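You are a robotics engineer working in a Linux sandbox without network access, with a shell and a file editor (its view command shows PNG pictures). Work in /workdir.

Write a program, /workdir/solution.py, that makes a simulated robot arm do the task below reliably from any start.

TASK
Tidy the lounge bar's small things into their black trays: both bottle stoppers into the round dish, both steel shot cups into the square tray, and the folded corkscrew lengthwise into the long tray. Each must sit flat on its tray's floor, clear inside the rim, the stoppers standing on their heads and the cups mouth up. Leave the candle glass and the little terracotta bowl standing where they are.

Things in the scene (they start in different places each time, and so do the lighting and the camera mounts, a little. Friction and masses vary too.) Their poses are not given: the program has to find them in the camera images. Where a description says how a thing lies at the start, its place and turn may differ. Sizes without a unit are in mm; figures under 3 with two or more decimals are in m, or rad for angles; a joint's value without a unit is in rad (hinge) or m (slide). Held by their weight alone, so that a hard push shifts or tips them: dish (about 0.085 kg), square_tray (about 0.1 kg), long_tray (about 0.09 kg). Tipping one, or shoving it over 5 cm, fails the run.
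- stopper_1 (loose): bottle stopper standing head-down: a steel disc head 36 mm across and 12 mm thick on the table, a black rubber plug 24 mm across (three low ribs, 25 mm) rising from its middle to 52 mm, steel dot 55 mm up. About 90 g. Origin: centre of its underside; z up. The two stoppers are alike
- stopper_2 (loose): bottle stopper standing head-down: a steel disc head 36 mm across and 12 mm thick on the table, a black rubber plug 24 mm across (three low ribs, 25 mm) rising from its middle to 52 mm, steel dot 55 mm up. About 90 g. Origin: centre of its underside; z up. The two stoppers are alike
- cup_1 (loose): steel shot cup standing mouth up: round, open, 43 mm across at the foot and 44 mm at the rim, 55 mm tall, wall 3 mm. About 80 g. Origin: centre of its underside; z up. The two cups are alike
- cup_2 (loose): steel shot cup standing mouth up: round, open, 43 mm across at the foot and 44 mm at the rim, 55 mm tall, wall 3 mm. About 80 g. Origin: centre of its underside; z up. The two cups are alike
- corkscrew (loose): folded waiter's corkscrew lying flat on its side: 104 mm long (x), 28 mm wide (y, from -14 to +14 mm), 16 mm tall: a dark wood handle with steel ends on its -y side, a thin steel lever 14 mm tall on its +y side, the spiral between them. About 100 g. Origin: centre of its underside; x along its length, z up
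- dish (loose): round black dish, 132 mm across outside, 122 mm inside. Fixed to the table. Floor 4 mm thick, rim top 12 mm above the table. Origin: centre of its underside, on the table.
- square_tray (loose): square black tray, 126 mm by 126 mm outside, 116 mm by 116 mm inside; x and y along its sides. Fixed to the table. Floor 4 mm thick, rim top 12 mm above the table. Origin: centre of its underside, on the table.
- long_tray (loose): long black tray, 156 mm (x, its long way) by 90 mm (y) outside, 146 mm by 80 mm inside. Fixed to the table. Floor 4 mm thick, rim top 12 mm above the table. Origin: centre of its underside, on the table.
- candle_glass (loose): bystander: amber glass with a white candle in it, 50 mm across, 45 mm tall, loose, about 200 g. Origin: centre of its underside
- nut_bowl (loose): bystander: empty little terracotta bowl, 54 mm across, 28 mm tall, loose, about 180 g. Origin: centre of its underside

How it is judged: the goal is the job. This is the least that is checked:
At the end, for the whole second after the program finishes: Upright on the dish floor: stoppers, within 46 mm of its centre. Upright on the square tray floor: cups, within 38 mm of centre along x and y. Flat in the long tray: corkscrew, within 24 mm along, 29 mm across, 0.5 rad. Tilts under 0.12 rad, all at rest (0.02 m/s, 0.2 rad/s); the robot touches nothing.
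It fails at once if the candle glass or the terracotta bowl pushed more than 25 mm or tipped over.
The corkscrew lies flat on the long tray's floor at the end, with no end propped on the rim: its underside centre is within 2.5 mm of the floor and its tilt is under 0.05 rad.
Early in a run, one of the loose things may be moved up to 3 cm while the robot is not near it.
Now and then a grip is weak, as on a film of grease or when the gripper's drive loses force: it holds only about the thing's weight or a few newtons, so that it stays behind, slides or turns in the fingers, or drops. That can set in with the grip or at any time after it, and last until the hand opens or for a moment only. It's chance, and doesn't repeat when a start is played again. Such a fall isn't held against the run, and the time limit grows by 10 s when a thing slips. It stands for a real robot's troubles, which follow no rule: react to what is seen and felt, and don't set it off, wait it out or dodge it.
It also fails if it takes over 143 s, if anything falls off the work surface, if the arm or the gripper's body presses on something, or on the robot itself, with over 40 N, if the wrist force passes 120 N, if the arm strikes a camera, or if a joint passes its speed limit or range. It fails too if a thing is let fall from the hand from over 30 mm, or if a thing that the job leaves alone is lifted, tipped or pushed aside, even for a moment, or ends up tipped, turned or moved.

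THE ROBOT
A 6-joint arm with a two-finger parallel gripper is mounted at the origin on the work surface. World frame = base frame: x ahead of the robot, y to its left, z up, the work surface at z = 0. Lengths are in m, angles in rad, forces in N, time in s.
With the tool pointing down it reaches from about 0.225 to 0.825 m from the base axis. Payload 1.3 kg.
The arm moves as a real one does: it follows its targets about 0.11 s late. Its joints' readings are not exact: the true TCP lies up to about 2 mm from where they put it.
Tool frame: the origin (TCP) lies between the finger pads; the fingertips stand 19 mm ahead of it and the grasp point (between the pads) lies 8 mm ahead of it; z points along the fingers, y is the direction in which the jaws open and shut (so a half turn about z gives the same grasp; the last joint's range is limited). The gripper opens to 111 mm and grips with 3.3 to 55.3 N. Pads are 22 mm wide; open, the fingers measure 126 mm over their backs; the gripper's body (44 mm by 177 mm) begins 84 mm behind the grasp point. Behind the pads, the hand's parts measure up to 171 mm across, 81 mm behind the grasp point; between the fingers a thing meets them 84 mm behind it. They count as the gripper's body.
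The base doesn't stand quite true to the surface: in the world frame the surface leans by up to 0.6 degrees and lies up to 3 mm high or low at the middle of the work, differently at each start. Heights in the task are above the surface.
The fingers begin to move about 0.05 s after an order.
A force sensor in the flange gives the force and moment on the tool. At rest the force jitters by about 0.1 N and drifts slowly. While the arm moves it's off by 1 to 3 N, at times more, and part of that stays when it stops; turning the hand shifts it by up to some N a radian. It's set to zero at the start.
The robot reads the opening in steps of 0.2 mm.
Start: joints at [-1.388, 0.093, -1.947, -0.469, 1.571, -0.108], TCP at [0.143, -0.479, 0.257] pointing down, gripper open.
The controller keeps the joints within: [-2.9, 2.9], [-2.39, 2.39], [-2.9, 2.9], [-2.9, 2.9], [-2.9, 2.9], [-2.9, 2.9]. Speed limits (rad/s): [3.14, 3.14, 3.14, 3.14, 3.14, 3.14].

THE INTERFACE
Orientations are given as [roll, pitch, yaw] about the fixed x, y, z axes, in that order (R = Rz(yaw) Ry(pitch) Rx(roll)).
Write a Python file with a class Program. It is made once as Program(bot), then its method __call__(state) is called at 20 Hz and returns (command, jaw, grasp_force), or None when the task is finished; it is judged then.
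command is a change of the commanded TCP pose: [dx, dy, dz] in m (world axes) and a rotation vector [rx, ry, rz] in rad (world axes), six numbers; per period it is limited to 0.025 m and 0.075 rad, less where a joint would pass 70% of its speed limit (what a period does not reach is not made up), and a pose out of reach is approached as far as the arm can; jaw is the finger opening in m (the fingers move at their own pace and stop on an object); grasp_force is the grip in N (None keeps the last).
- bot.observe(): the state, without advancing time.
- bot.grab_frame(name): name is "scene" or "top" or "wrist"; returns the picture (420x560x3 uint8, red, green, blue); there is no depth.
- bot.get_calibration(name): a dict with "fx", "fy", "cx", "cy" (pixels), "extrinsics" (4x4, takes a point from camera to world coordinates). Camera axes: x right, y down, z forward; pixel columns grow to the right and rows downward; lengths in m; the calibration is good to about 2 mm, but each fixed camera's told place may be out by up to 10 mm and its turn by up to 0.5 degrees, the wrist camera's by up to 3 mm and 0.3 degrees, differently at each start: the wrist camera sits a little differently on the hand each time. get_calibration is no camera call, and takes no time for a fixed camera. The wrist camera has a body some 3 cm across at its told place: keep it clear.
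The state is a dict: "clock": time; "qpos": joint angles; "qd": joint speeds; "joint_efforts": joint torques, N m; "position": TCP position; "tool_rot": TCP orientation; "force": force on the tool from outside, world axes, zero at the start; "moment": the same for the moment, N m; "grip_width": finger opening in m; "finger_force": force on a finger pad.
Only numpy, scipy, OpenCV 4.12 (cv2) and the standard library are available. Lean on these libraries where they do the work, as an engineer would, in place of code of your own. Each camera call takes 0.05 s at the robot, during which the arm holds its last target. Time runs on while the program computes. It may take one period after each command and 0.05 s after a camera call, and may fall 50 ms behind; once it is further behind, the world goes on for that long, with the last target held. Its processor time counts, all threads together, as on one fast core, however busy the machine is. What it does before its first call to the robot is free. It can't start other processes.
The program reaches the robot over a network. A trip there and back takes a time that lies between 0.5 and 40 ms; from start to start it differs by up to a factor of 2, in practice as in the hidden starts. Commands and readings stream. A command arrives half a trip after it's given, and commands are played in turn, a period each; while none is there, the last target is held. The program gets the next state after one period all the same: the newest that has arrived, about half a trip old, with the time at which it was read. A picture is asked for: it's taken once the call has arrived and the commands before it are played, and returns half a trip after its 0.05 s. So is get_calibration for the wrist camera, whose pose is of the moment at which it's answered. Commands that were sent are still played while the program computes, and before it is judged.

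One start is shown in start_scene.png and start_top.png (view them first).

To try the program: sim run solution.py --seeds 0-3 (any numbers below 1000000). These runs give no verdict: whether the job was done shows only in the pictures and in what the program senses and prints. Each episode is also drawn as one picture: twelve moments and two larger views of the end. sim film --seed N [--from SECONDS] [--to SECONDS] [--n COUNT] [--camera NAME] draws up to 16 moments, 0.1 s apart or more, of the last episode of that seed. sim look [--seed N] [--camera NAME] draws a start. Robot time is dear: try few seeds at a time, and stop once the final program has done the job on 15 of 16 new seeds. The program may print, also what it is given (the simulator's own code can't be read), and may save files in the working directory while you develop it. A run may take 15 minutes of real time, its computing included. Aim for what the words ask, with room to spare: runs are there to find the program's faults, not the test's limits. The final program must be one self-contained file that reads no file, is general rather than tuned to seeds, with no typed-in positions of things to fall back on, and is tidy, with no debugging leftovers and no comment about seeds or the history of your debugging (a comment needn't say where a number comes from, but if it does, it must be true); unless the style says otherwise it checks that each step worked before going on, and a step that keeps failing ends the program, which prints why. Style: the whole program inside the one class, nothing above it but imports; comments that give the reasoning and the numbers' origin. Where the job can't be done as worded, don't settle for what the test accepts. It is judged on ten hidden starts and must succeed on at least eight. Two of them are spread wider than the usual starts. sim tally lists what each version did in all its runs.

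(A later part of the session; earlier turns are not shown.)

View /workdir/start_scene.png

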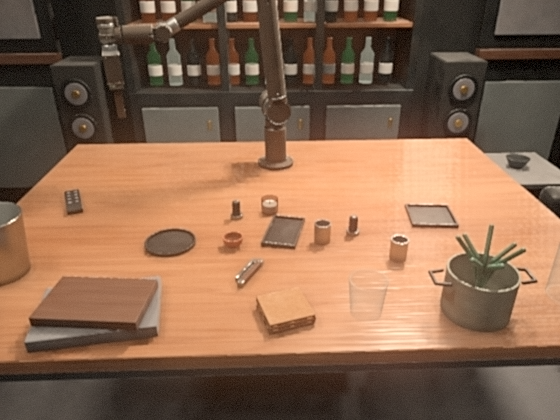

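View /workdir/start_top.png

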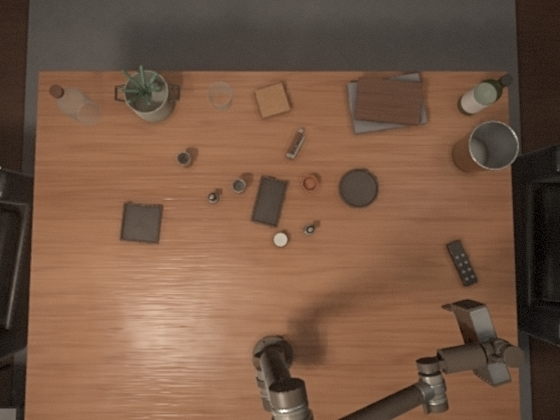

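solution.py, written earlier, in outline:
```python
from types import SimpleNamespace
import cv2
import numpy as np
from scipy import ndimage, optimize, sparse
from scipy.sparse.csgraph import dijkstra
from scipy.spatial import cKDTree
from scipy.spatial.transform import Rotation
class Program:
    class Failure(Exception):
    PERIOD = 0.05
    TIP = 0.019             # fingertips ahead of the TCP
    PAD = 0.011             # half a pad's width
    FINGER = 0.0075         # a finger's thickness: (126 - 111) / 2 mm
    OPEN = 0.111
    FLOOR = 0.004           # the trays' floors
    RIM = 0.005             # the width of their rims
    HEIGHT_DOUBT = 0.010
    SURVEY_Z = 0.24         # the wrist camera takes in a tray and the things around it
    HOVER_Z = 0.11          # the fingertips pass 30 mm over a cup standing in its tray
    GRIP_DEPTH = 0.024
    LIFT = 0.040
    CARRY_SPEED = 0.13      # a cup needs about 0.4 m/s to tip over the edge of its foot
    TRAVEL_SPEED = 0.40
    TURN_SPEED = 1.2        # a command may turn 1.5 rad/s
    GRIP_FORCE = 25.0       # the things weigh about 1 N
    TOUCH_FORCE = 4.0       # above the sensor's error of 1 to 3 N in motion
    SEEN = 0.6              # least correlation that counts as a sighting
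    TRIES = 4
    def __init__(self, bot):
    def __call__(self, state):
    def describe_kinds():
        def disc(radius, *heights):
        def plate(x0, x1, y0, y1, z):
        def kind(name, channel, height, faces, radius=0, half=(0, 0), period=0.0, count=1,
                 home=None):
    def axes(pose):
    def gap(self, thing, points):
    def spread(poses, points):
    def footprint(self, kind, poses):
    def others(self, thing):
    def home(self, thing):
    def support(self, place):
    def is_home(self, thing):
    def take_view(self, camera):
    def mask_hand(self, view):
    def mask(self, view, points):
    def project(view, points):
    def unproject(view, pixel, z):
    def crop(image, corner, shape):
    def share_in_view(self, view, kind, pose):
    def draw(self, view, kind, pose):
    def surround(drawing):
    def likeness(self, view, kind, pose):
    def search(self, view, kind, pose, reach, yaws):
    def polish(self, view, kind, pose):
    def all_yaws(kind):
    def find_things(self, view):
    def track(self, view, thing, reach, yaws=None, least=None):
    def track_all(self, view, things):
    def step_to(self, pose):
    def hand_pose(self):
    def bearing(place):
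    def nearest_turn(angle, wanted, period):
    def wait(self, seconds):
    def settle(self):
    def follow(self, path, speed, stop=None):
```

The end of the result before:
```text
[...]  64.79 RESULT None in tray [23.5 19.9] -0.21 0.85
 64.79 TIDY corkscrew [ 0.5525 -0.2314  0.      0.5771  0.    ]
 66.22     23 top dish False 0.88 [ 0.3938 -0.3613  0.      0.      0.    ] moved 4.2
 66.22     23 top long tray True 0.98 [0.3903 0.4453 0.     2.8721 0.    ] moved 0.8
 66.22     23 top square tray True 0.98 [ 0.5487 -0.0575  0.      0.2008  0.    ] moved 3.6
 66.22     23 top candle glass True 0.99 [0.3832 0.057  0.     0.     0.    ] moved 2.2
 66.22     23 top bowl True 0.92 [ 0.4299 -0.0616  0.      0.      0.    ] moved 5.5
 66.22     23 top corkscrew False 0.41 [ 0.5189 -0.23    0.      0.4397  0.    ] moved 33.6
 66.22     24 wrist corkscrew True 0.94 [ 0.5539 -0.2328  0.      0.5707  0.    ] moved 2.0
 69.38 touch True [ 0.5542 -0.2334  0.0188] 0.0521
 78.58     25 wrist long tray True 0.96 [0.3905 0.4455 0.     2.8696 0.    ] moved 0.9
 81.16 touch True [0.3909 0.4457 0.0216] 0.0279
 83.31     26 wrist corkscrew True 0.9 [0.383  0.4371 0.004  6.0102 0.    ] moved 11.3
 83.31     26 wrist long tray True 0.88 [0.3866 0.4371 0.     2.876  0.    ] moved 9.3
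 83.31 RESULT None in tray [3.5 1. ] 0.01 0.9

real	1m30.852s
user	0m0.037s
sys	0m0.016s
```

```bash
cd /workdir; cat > lg.py <<'E'
import pickle,sys,numpy as np
np.set_printoptions(precision=1,suppress=True,linewidth=200)
pics,log,ev=pickle.load(open(f'data/run_{sys.argv[1]}.pkl','rb'))
for st,t,j in log:
    if float(sys.argv[2])<=st['clock']<=float(sys.argv[3]):
        print('%.2f'%st['clock'],t[:3]*1000,(st['position']-t[:3])*1000,st['force'],st['moment']*100,'w %.1f ff %.1f'%(st['grip_width']*1000,st['finger_force']))
E
cat > wp.py <<'E'
import pickle,sys,numpy as np,cv2
from solution import Program
from types import SimpleNamespace as N
P=Program(None);K={k.name:k for k in P.kinds}
pics,log,ev=pickle.load(open(f'data/run_{sys.argv[1]}.pkl','rb'))
ids=[int(a) for a in sys.argv[2:]] or [i for i,p in enumerate(pics) if p[0]=='wrist'][3:]
im=[]
for i in ids:
    n,p,c,st,tr=pics[i];p=p[...,::-1].copy()
    for name,b,(sc,pose),ok,fr in tr:
        v=N(focal=c['fx'],centre=np.array([c['cx'],c['cy']]),frame=fr)
        if name not in K: continue
        for f,_ in K[name].faces:
            for q in P.project(v,f@P.axes(pose).T+pose[:3])[::1 if len(f)<9 else 4]: cv2.circle(p,np.int32(q.round()),0,(0,255,0) if ok else (0,0,255))
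        cv2.putText(p,'%.2f'%sc,np.int32(q+12),0,.4,(255,255,255))
    cv2.putText(p,'%d %.1f'%(i,st['clock']),(5,410),0,.6,(255,255,255));im.append(p)
while len(im)%3: im.append(im[0]*0)
cv2.imwrite('v0.png',np.vstack([np.hstack(im[i:i+3]) for i in range(0,len(im),3)]))
E
python3 lg.py 22 80.5 83.4; echo; python3 lg.py 22 68.7 70.6; echo;python3 lg.py 22 38.8 40.8; python3 wp.py 22 5 6 7 11 21 22 24 25 26
```

View /workdir/v0.png

View /workdir/pics/film_4_22.png

```text
80.51 [390.5 445.5  30.3] [-0.2 -0.2  3.1] [ 1.5 -0.8 -1.2] [ 2.3 -2.7 -4. ] w 27.9 ff 25.0
80.56 [390.5 445.5  29.3] [-0.2 -0.2  3.1] [ 1.7 -0.8 -1.1] [ 1.8 -2.5 -6.1] w 27.9 ff 25.0
80.61 [390.5 445.5  28.3] [-0.2 -0.2  3.1] [ 1.7 -0.6 -1.1] [ 1.8 -4.2 -5. ] w 27.9 ff 25.0
80.66 [390.5 445.5  27.3] [-0.2 -0.2  3.1] [ 1.7 -0.5 -0.8] [ 0.8 -3.8 -3.2] w 27.9 ff 25.0
80.71 [390.5 445.5  26.3] [-0.2 -0.2  3.1] [ 1.4 -0.7 -1. ] [-0.5 -2.9 -6. ] w 27.9 ff 25.0
80.76 [390.5 445.5  25.3] [-0.2 -0.2  3.1] [ 1.7 -0.8 -1.3] [ 2.1 -3.2 -6.1] w 27.9 ff 25.0
80.81 [390.5 445.5  24.3] [-0.2 -0.2  3.1] [ 1.5 -0.7 -1.2] [ 3.3 -3.6 -4.9] w 27.9 ff 25.0
80.86 [390.5 445.5  23.3] [-0.2 -0.2  3.1] [ 1.7 -0.5 -1. ] [ 1.9 -3.4 -4.6] w 27.9 ff 25.0
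80.91 [390.5 445.5  22.3] [-0.2 -0.2  3.1] [ 1.8 -0.8 -0.9] [ 2.3 -4.1 -4.9] w 27.9 ff 25.0
80.96 [390.5 445.5  21.3] [-0.2 -0.2  3.1] [ 1.6 -0.7 -1. ] [ 1.  -3.9 -4.8] w 27.9 ff 25.0
81.01 [390.5 445.5  20.3] [-0.2 -0.2  3.1] [ 1.3 -0.9 -1.1] [ 1.7 -2.8 -4.7] w 27.9 ff 25.0
81.06 [390.5 445.5  19.3] [-0.2 -0.2  3.1] [ 2.  -0.6 -1.3] [ 1.3 -5.5 -6.2] w 27.9 ff 25.0
81.11 [390.5 445.5  21.5] [-0.2 -0.2  0. ] [-0.7 -2.3  4.6] [-39.6  35.4  -5.9] w 27.9 ff 25.8
81.16 [390.5 445.5  21.5] [0.4 0.2 0.1] [ 1.3 -0.9  3.5] [-20.1  15.7  -5.4] w 27.9 ff 26.1
81.21 [390.5 445.5  21.5] [0.4 0.2 0.1] [ 1.3 -0.8  1.8] [-8.1  4.5 -6.1] w 27.9 ff 26.3
81.26 [390.5 445.5  21.5] [0.4 0.2 0.1] [ 1.3 -0.9  2. ] [-6.7  3.7 -5.9] w 27.9 ff 26.3
81.31 [390.5 445.5  21.5] [0.4 0.2 0.1] [ 1.3 -0.8  2. ] [-6.4  4.4 -5. ] w 27.9 ff 26.4
81.36 [390.5 445.5  21.5] [0.3 0.8 0.2] [ 2.6 -0.   0.9] [ 16.6 -17.3  -5.3] w 30.5 ff 0.5
81.41 [390.5 445.5  21.5] [-0.3  1.2  0.2] [ 1.5 -0.1  1.8] [15.3 -6.4 -6.5] w 36.6 ff 0.9
81.46 [390.5 445.5  21.5] [-0.7  1.4  0.2] [ 1.9 -0.3  2.3] [ 12.1 -10.8  -5.2] w 42.4 ff 1.1
81.51 [390.5 445.5  21.5] [-1.   1.7  0.2] [2.6 0.1 2. ] [ 15.1 -16.7  -5.8] w 44.8 ff 1.2
81.56 [390.5 445.5  21.5] [-1.2  1.8  0.2] [2.2 0.4 2.3] [ 12.1 -19.7  -3.9] w 45.7 ff 1.3
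81.61 [390.5 445.5  21.5] [-1.3  1.8  0.1] [2.4 0.3 2.4] [ 12.7 -18.   -4.7] w 45.9 ff 1.4
81.66 [390.5 445.5  22.4] [-1.3  1.9 -0.7] [2.6 0.4 2.7] [ 18.7 -20.2  -5.7] w 45.9 ff 1.4
81.71 [390.5 445.5  24.1] [-1.4  1.8 -2.5] [2.5 0.2 2.9] [ 15.8 -17.8  -3.9] w 46.1 ff 1.6
81.76 [390.5 445.5  26.7] [-1.4  1.8 -5. ] [2.7 0.4 3.3] [ 15.5 -20.2  -4.7] w 46.1 ff 1.8
81.81 [390.5 445.5  30.1] [-1.6  1.6 -8.5] [3.1 0.7 4. ] [ 20.8 -26.5  -3.9] w 46.1 ff 2.1
81.86 [390.5 445.5  34.4] [ -2.5   0.5 -12.9] [2.6 0.5 0.6] [ 13.2 -14.   -4.7] w 46.1 ff 0.9
81.91 [390.5 445.5  39.5] [ -3.4  -1.  -17.7] [ 1.2 -0.7 -1. ] [ 2.5 -3.8 -4.2] w 46.1 ff 0.0
81.96 [390.5 445.5  45.5] [ -3.6  -1.8 -21.1] [ 1.6 -0.6 -1.7] [-0.8 -1.  -5.4] w 46.1 ff 0.0
82.01 [390.5 445.5  51.5] [ -3.1  -1.8 -22.1] [ 1.5 -0.1 -1. ] [ 2.6 -5.  -4.4] w 46.1 ff 0.0
82.06 [390.5 445.5  57.5] [ -3.2  -2.2 -22.6] [ 1.3 -0.4 -0.4] [ 3.4 -4.9 -5.2] w 46.1 ff 0.0
82.11 [390.5 445.5  63.5] [ -3.5  -2.8 -22.9] [ 0.6 -0.5 -0.5] [ 1.8 -3.2 -3.1] w 46.1 ff 0.0
82.16 [390.5 445.5  69.5] [ -3.5  -3.1 -22.9] [ 1.  -0.5 -0.9] [ 0.5 -3.1 -4.5] w 46.1 ff 0.0
82.21 [390.5 445.5  75.5] [ -3.   -2.7 -22.1] [ 1.8 -0.8 -1.1] [ 0.2 -0.8 -5.7] w 46.1 ff 0.0
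82.26 [390.5 445.5  81.5] [ -2.5  -2.4 -21.3] [ 1.7 -0.3 -0.3] [ 1.7 -4.1 -4.1] w 46.1 ff 0.0
82.31 [390.5 445.5  87.5] [ -2.4  -2.3 -21.1] [ 1.9 -0.4  0.1] [ 1.4 -5.3 -4.3] w 46.1 ff 0.0
82.36 [390.5 445.5  93.3] [ -2.4  -2.4 -21. ] [ 2.  -0.5 -1.1] [ 0.5 -5.1 -6.5] w 46.1 ff 0.0
82.41 [390.5 445.5  98.2] [ -2.5  -2.5 -19.9] [ 1.3 -0.5 -1. ] [ 1.  -3.5 -6.3] w 46.1 ff 0.0
82.46 [390.5 445.5 102.3] [ -2.4  -2.4 -18. ] [ 1.8 -0.8 -0.6] [ 1.8 -1.2 -4.9] w 46.1 ff 0.0
82.51 [390.5 445.5 105.5] [ -2.3  -2.3 -15.5] [ 2.2 -0.9 -0.3] [ 1.2 -3.2 -3.8] w 46.1 ff 0.0
82.56 [390.5 445.5 107.9] [ -1.9  -1.9 -12.5] [2.3 0.5 0.4] [ 2.3 -4.2 -5.9] w 46.1 ff 0.0
82.61 [390.5 445.5 109.4] [-1.5 -1.5 -9.3] [ 1.9  0.4 -0.1] [ 1.5 -3.6 -4.5] w 46.1 ff 0.0
82.66 [390.5 445.5 110. ] [-1.1 -1.2 -6.2] [ 1.2 -0.1  0.4] [ 1.4 -3.7 -5. ] w 46.1 ff 0.0
82.71 [390.5 445.5 110. ] [-0.9 -1.  -3.5] [ 1.8 -0.8 -0.1] [ 1.4 -2.2 -6.4] w 46.1 ff 0.0
82.76 [390.5 445.5 110. ] [-0.7 -0.8 -1.8] [ 1.4 -0.6 -0.1] [ 0.2 -3.1 -5.1] w 46.1 ff 0.0
82.81 [390.5 445.5 110. ] [-0.7 -0.7 -0.9] [ 1.6 -0.6 -0.2] [ 1.3 -2.3 -4.5] w 48.7 ff 0.0
82.86 [390.5 445.5 110. ] [-0.7 -0.8 -0.7] [ 1.3 -0.6 -0.6] [ 1.7 -3.  -3.4] w 54.7 ff 0.0
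82.91 [390.5 445.5 110. ] [-0.7 -0.8 -0.7] [ 1.3 -0.6 -0.6] [ 1.6 -2.5 -4.2] w 62.0 ff 0.0
82.96 [390.5 445.5 110. ] [-0.6 -0.8 -0.7] [ 1.4 -0.6 -0.5] [ 0.3 -4.  -3.9] w 69.7 ff 0.0
83.01 [390.5 445.5 110. ] [-0.5 -0.7 -0.6] [ 1.4 -0.5 -0.6] [ 1.7 -0.6 -5.2] w 77.6 ff 0.0
83.06 [390.5 445.5 110. ] [-0.4 -0.6 -0.5] [ 1.3 -0.6 -0.4] [ 0.4 -3.3 -4.6] w 85.0 ff 0.0
83.11 [390.5 445.5 110. ] [-0.4 -0.5 -0.4] [ 1.5 -0.4 -0.3] [ 1.4 -4.4 -4.1] w 88.3 ff 0.0
83.16 [390.5 445.5 110. ] [-0.3 -0.5 -0.4] [ 1.4 -0.5 -0.6] [ 1.6 -2.5 -6.5] w 89.3 ff 0.0
83.21 [390.5 445.5 110. ] [-0.3 -0.5 -0.4] [ 1.5 -0.6 -0.4] [ 0.8 -2.4 -5.5] w 89.7 ff 0.0
83.26 [390.5 445.5 110. ] [-0.3 -0.5 -0.3] [ 1.4 -0.8 -0.4] [ 1.9 -3.3 -4.3] w 89.9 ff 0.0
83.31 [390.5 445.5 110. ] [-0.3 -0.5 -0.3] [ 1.4 -0.9 -0.4] [ 2.8 -2.8 -3.3] w 89.9 ff 0.0

68.72 [ 553.9 -232.8   26. ] [-0.1 -0.5  3.3] [2.8 0.2 0.5] [ 3.3 -5.9 -9.3] w 51.9 ff 0.0
68.78 [ 553.9 -232.8   25. ] [-0.3 -0.4  3.1] [2.9 0.1 0.3] [  6.1  -6.8 -10.9] w 51.9 ff 0.0
68.83 [ 553.9 -232.8   24. ] [-0.3 -0.4  3. ] [ 3.  -0.   0.4] [ 6.2 -6.2 -9.9] w 51.9 ff 0.0
68.88 [ 553.9 -232.8   23. ] [-0.3 -0.4  3. ] [3.2 0.1 0. ] [  3.1  -6.9 -10.6] w 51.9 ff 0.0
68.92 [ 553.9 -232.8   22. ] [-0.3 -0.4  3.1] [ 2.8 -0.1  0.2] [ 5.3 -6.2 -8.9] w 51.9 ff 0.0
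68.97 [ 553.9 -232.8   21. ] [-0.3 -0.4  3.1] [ 2.9 -0.1  0.4] [ 5.4 -7.2 -8.9] w 51.9 ff 0.0
69.03 [ 553.9 -232.8   20. ] [-0.3 -0.4  3.1] [2.8 0.1 0.6] [ 4.  -5.8 -9.5] w 51.9 ff 0.0
69.08 [ 553.9 -232.8   19. ] [-0.2 -0.4  3.1] [2.8 0.2 0.3] [ 4.7 -5.6 -9.8] w 51.9 ff 0.0
69.12 [ 553.9 -232.8   18. ] [-0.2 -0.4  3.1] [3.4 0.3 0.1] [ 5.  -6.6 -9.9] w 51.9 ff 0.0
69.17 [ 553.9 -232.8   17. ] [-0.2 -0.4  3.1] [ 3.1  0.4 -0.1] [  6.3  -4.6 -10.9] w 51.9 ff 0.0
69.22 [ 553.9 -232.8   16. ] [-0.2 -0.4  3.1] [2.8 0.4 0. ] [ 6.5 -7.9 -9.7] w 51.9 ff 0.0
69.28 [ 553.9 -232.8   15. ] [ 0.  -0.7  3.9] [1.6 0.4 2.3] [ 13.3   8.7 -10.6] w 51.9 ff 0.4
69.33 [ 553.9 -232.8   18.8] [ 0.2 -0.6  0. ] [-2.5  2.7  9.1] [ 71.3 112.3  -8.8] w 52.1 ff 4.5
69.38 [ 553.9 -232.8   19.2] [ 0.3 -0.6 -0.4] [-5.4  3.9 14.7] [109.8 191.4   1.8] w 52.1 ff 7.5
69.42 [ 553.9 -232.8   19.6] [ 0.3 -0.6 -0.8] [-4.8  3.7 13.7] [108.1 181.8   1.2] w 52.1 ff 6.9
69.47 [ 553.9 -232.8   19.9] [ 0.3 -0.6 -1.1] [-4.9  3.8 13.9] [106.5 184.4   2.3] w 52.1 ff 7.1
69.53 [ 553.9 -232.8   20.3] [ 0.3 -0.6 -1.5] [-4.5  3.5 13.9] [100.2 173.    1.1] w 52.1 ff 7.0
69.58 [ 553.9 -232.8   20.6] [ 0.3 -0.6 -1.8] [-3.8  3.  13.4] [ 95.9 158.8  -0.7] w 52.1 ff 6.9
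69.62 [ 553.9 -232.8   21. ] [ 0.3 -0.6 -2.2] [-3.3  2.9 13.3] [ 88.1 148.6  -1.3] w 52.1 ff 6.8
69.67 [ 553.9 -232.8   21.3] [ 0.2 -0.6 -2.6] [-2.1  2.2 11.6] [ 72.3 116.   -3.9] w 52.1 ff 5.9
69.72 [ 553.9 -232.8   21.3] [ 0.2 -0.6 -2.5] [-1.   1.7  9.8] [56.1 89.4 -5.7] w 52.1 ff 5.1
69.78 [ 553.9 -232.8   21.3] [ 0.2 -0.6 -2.5] [0.2 1.3 8.8] [46.4 66.9 -6.3] w 52.1 ff 4.5
69.83 [ 553.9 -232.8   21.3] [ 0.2 -0.6 -2.6] [0.6 0.9 8.4] [38.6 58.5 -6.3] w 52.1 ff 4.3
69.88 [ 553.9 -232.8   21.3] [ 0.2 -0.6 -2.6] [0.7 1.1 8.4] [37.7 53.9 -7.6] w 52.1 ff 4.3
69.92 [ 553.9 -232.8   21.3] [ 0.2 -0.6 -2.5] [0.8 1.1 8.2] [37.4 54.6 -6.3] w 52.1 ff 4.3
69.97 [ 553.9 -232.8   21.3] [ 0.2 -0.6 -2.5] [0.7 1.1 8.3] [38.5 54.  -8. ] w 52.1 ff 4.3
70.03 [ 553.9 -232.8   21.3] [-0.3  0.2 -2.7] [-3.4  3.2 10. ] [ 63.4 108.4  -1.1] w 49.5 ff 5.2
70.08 [ 553.9 -232.8   21.3] [ 0.5  0.8 -2.6] [-0.4  1.8  9.5] [49.1 79.4 -7.2] w 43.4 ff 4.8
70.12 [ 553.9 -232.8   21.3] [ 0.9  1.4 -2.6] [0.8 1.  7.8] [35.9 54.4 -8.6] w 36.2 ff 3.9
70.17 [ 553.9 -232.8   21.3] [ 1.3  2.1 -2.6] [1.8 0.1 5.9] [17.4 19.9 -9.2] w 28.5 ff 4.4
70.22 [ 553.9 -232.8   21.3] [ 1.3  2.1 -2.6] [ 2.1 -0.5  5.7] [ 13.5  11.4 -10. ] w 27.9 ff 26.9
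70.28 [ 553.9 -232.8   21.3] [ 1.3  2.1 -2.6] [1.8 0.1 6.1] [17.4 18.7 -8. ] w 27.9 ff 27.1
70.33 [ 553.9 -232.8   21.9] [ 1.3  2.1 -3.1] [1.8 0.1 6.2] [ 18.3  21.  -10.1] w 27.9 ff 27.4
70.38 [ 553.9 -232.8   23.1] [ 1.3  2.1 -4.3] [1.5 0.1 6.3] [ 18.1  21.6 -10. ] w 27.9 ff 27.4
70.42 [ 553.9 -232.8   24.8] [ 1.3  2.1 -6. ] [1.8 0.3 6.2] [ 18.5  20.1 -10.8] w 27.9 ff 27.4
70.47 [ 553.9 -232.8   27.1] [ 1.3  2.1 -8.3] [ 4.  -0.8  3.4] [ -7.7 -27.7 -10.3] w 27.9 ff 27.1
70.53 [ 553.9 -232.8   29.9] [  0.7   2.4 -11.1] [ 4.4 -0.5  0.8] [-17.1 -44.3  -8.3] w 27.9 ff 25.2
70.58 [ 553.9 -232.8   33.3] [ -0.8   3.2 -14.3] [ 2.8  0.3 -0.7] [  1.5 -10.7 -11.5] w 27.9 ff 25.0

38.83 [535.  107.7  50. ] [-0.1 -0.4  0.2] [ 1.9 -0.5 -0.1] [ 2.7 -5.  -6.3] w 68.1 ff 0.0
38.88 [535.  107.7  50. ] [ 0.  -0.3  0.3] [ 2.  -0.4 -0. ] [ 1.6 -4.6 -7. ] w 68.1 ff 0.0
38.92 [535.  107.7  50. ] [ 0.  -0.3  0.2] [ 2.  -0.4 -0.1] [ 2.2 -5.5 -7.3] w 68.1 ff 0.0
38.98 [535.  107.7  50. ] [ 0.  -0.4  0.2] [ 2.1 -0.5 -0. ] [ 1.6 -6.4 -6.7] w 68.1 ff 0.0
39.02 [535.  107.7  50. ] [ 0.  -0.3  0.3] [ 2.  -0.5  0.1] [ 1.7 -6.2 -8.4] w 68.1 ff 0.0
39.08 [535.  107.7  50. ] [ 0.  -0.3  0.2] [ 2.1 -0.5 -0.3] [ 2.7 -3.5 -5.8] w 65.4 ff 0.0
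39.12 [535.  107.7  50. ] [ 0.  -0.3  0.2] [ 1.6 -0.6 -0.2] [ 2.6 -4.1 -7.2] w 59.4 ff 0.0
39.17 [535.  107.7  50. ] [ 0.  -0.3  0.3] [ 2.2 -0.5 -0.2] [ 2.  -3.7 -7.1] w 52.1 ff 0.0
39.23 [535.  107.7  50. ] [-0.   0.1  0.3] [2.2 0.1 0.2] [ 0.6 -4.1 -7.6] w 44.2 ff 0.7
39.27 [535.  107.7  50. ] [-0.   0.2  0.3] [ 2.3 -0.3 -0.1] [ 0.9 -6.3 -7.8] w 43.6 ff 25.0
39.33 [535.  107.7  50. ] [-0.   0.2  0.3] [ 2.3 -0.4 -0.1] [ 2.6 -4.5 -7.6] w 43.6 ff 25.0
39.38 [535.  107.7  50.6] [-0.   0.2 -0.3] [ 2.2 -0.4 -0.3] [ 2.4 -4.8 -8.8] w 43.6 ff 25.0
39.42 [535.  107.7  51.7] [-0.1  0.2 -1.5] [ 2.4 -0.5 -0.6] [ 2.7 -5.1 -9.7] w 42.6 ff 5.9
39.48 [535.  107.7  53.4] [-0.1  0.2 -3.2] [ 2.2 -0.5 -0.5] [ 2.5 -7.5 -6.8] w 42.8 ff 2.6
39.52 [535.  107.7  55.7] [-0.1  0.2 -5.5] [ 2.3 -0.4 -0.5] [ 3.4 -4.1 -8.6] w 42.8 ff 2.4
39.58 [535.  107.7  58.6] [-0.2  0.2 -8.4] [ 2.4 -0.6  0.2] [ 3.1 -9.6 -8.1] w 42.8 ff 2.4
39.62 [535.  107.7  62. ] [ -1.5  -0.1 -12.4] [ 2.4 -0.1 -1.2] [  2.5 -10.2  -8.2] w 42.8 ff 2.4
39.67 [535.  107.7  66. ] [ -2.7  -0.3 -15.7] [ 2.1 -0.4 -2. ] [ 2.2 -5.  -5.7] w 42.8 ff 2.4
39.73 [535.  107.7  70. ] [ -3.   -0.4 -16.8] [ 1.9  0.4 -1.1] [ 1.4 -5.1 -6.7] w 42.8 ff 2.4
39.77 [535.  107.7  74. ] [ -3.5  -0.5 -17.2] [ 2.6 -0.3 -1.2] [ 1.2 -5.8 -5.8] w 42.8 ff 2.4
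39.83 [535.  107.7  78. ] [ -4.2  -0.6 -17.4] [ 2.  -0.9 -0.9] [-0.5 -2.7 -7.3] w 42.8 ff 2.4
39.88 [535.  107.7  81.4] [ -3.7  -0.5 -16.1] [ 1.8 -0.3 -1. ] [ 1.7 -3.1 -8.3] w 42.8 ff 2.4
39.92 [535.  107.7  84.3] [ -2.8  -0.3 -13.8] [ 1.9 -0.2 -0.8] [ 2.9 -5.  -8.4] w 42.6 ff 2.3
39.98 [535.  107.7  86.6] [ -1.9  -0.5 -11.1] [ 1.1  0.1 -0.3] [ 0.4 -5.8 -6.2] w 29.7 ff 0.0
40.02 [535.  107.7  88.3] [-1.2 -0.5 -8.5] [ 1.5 -0.9  0.2] [ 0.4 -5.4 -9.1] w 13.7 ff 0.0
40.08 [535.  107.7  89.4] [-0.9 -0.4 -6.3] [ 1.7 -0.4  0.2] [ 2.4 -4.1 -6.6] w 4.8 ff 0.0
40.12 [535.  107.7  90. ] [-0.7 -0.5 -4.3] [ 2.2 -0.3  0.2] [ 1.7 -5.2 -8.5] w 1.6 ff 0.0
40.17 [535.  107.7  90. ] [-0.6 -0.5 -2.4] [ 2.  -0.5 -0.1] [ 0.1 -3.7 -7.8] w 0.6 ff 0.0
40.23 [535.  107.7  90. ] [-0.5 -0.4 -1.1] [ 2.2 -0.3 -0.5] [ 2.7 -3.1 -7.6] w 0.4 ff 0.0
40.27 [535.  107.7  90. ] [-0.4 -0.4 -0.4] [ 2.1 -0.5 -0.6] [-0.  -3.6 -7.9] w 0.4 ff 0.0
40.33 [535.  107.7  90. ] [-0.4 -0.4 -0.2] [ 2.1 -0.3 -0.5] [ 1.7 -4.8 -6.5] w 0.4 ff 0.0
40.38 [535.  107.7  90. ] [-0.5 -0.4 -0.3] [ 2.3 -0.5 -0.7] [ 2.4 -3.8 -7.6] w 0.4 ff 0.0
40.42 [535.  107.7  90. ] [-0.5 -0.5 -0.3] [ 2.2 -0.3 -0.4] [-0.2 -4.4 -6.7] w 0.4 ff 0.0
40.48 [535.  107.7  90.9] [-0.4 -0.4 -1.1] [ 2.2 -0.3 -0.6] [ 2.7 -4.  -5.6] w 0.4 ff 0.0
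40.52 [535.  107.7  92.6] [-0.4 -0.4 -2.8] [ 2.2 -0.3 -0.5] [ 0.6 -4.  -7.7] w 0.4 ff 0.0
40.58 [535.  107.7  95.1] [-0.5 -0.5 -5.3] [ 2.4 -0.5 -0.5] [ 2.1 -6.6 -7.5] w 0.4 ff 0.0
40.62 [535.  107.7  98. ] [-0.7 -0.4 -7.4] [ 2.2 -0.8 -1.2] [-0.2 -3.4 -7.8] w 0.4 ff 0.0
40.67 [535.  107.7 100.9] [-0.7 -0.5 -8.5] [ 2.2 -0.6 -1.1] [ 1.4 -3.7 -8.7] w 0.4 ff 0.0
40.73 [535.  107.7 103.7] [-0.5 -0.5 -8.8] [ 2.3 -0.8 -0.5] [  0.1  -5.9 -10. ] w 0.4 ff 0.0
40.77 [535.  107.7 106.6] [-0.2 -0.4 -8.7] [ 2.1 -1.1 -0.7] [ 0.2 -5.5 -7.3] w 0.4 ff 0.0
```

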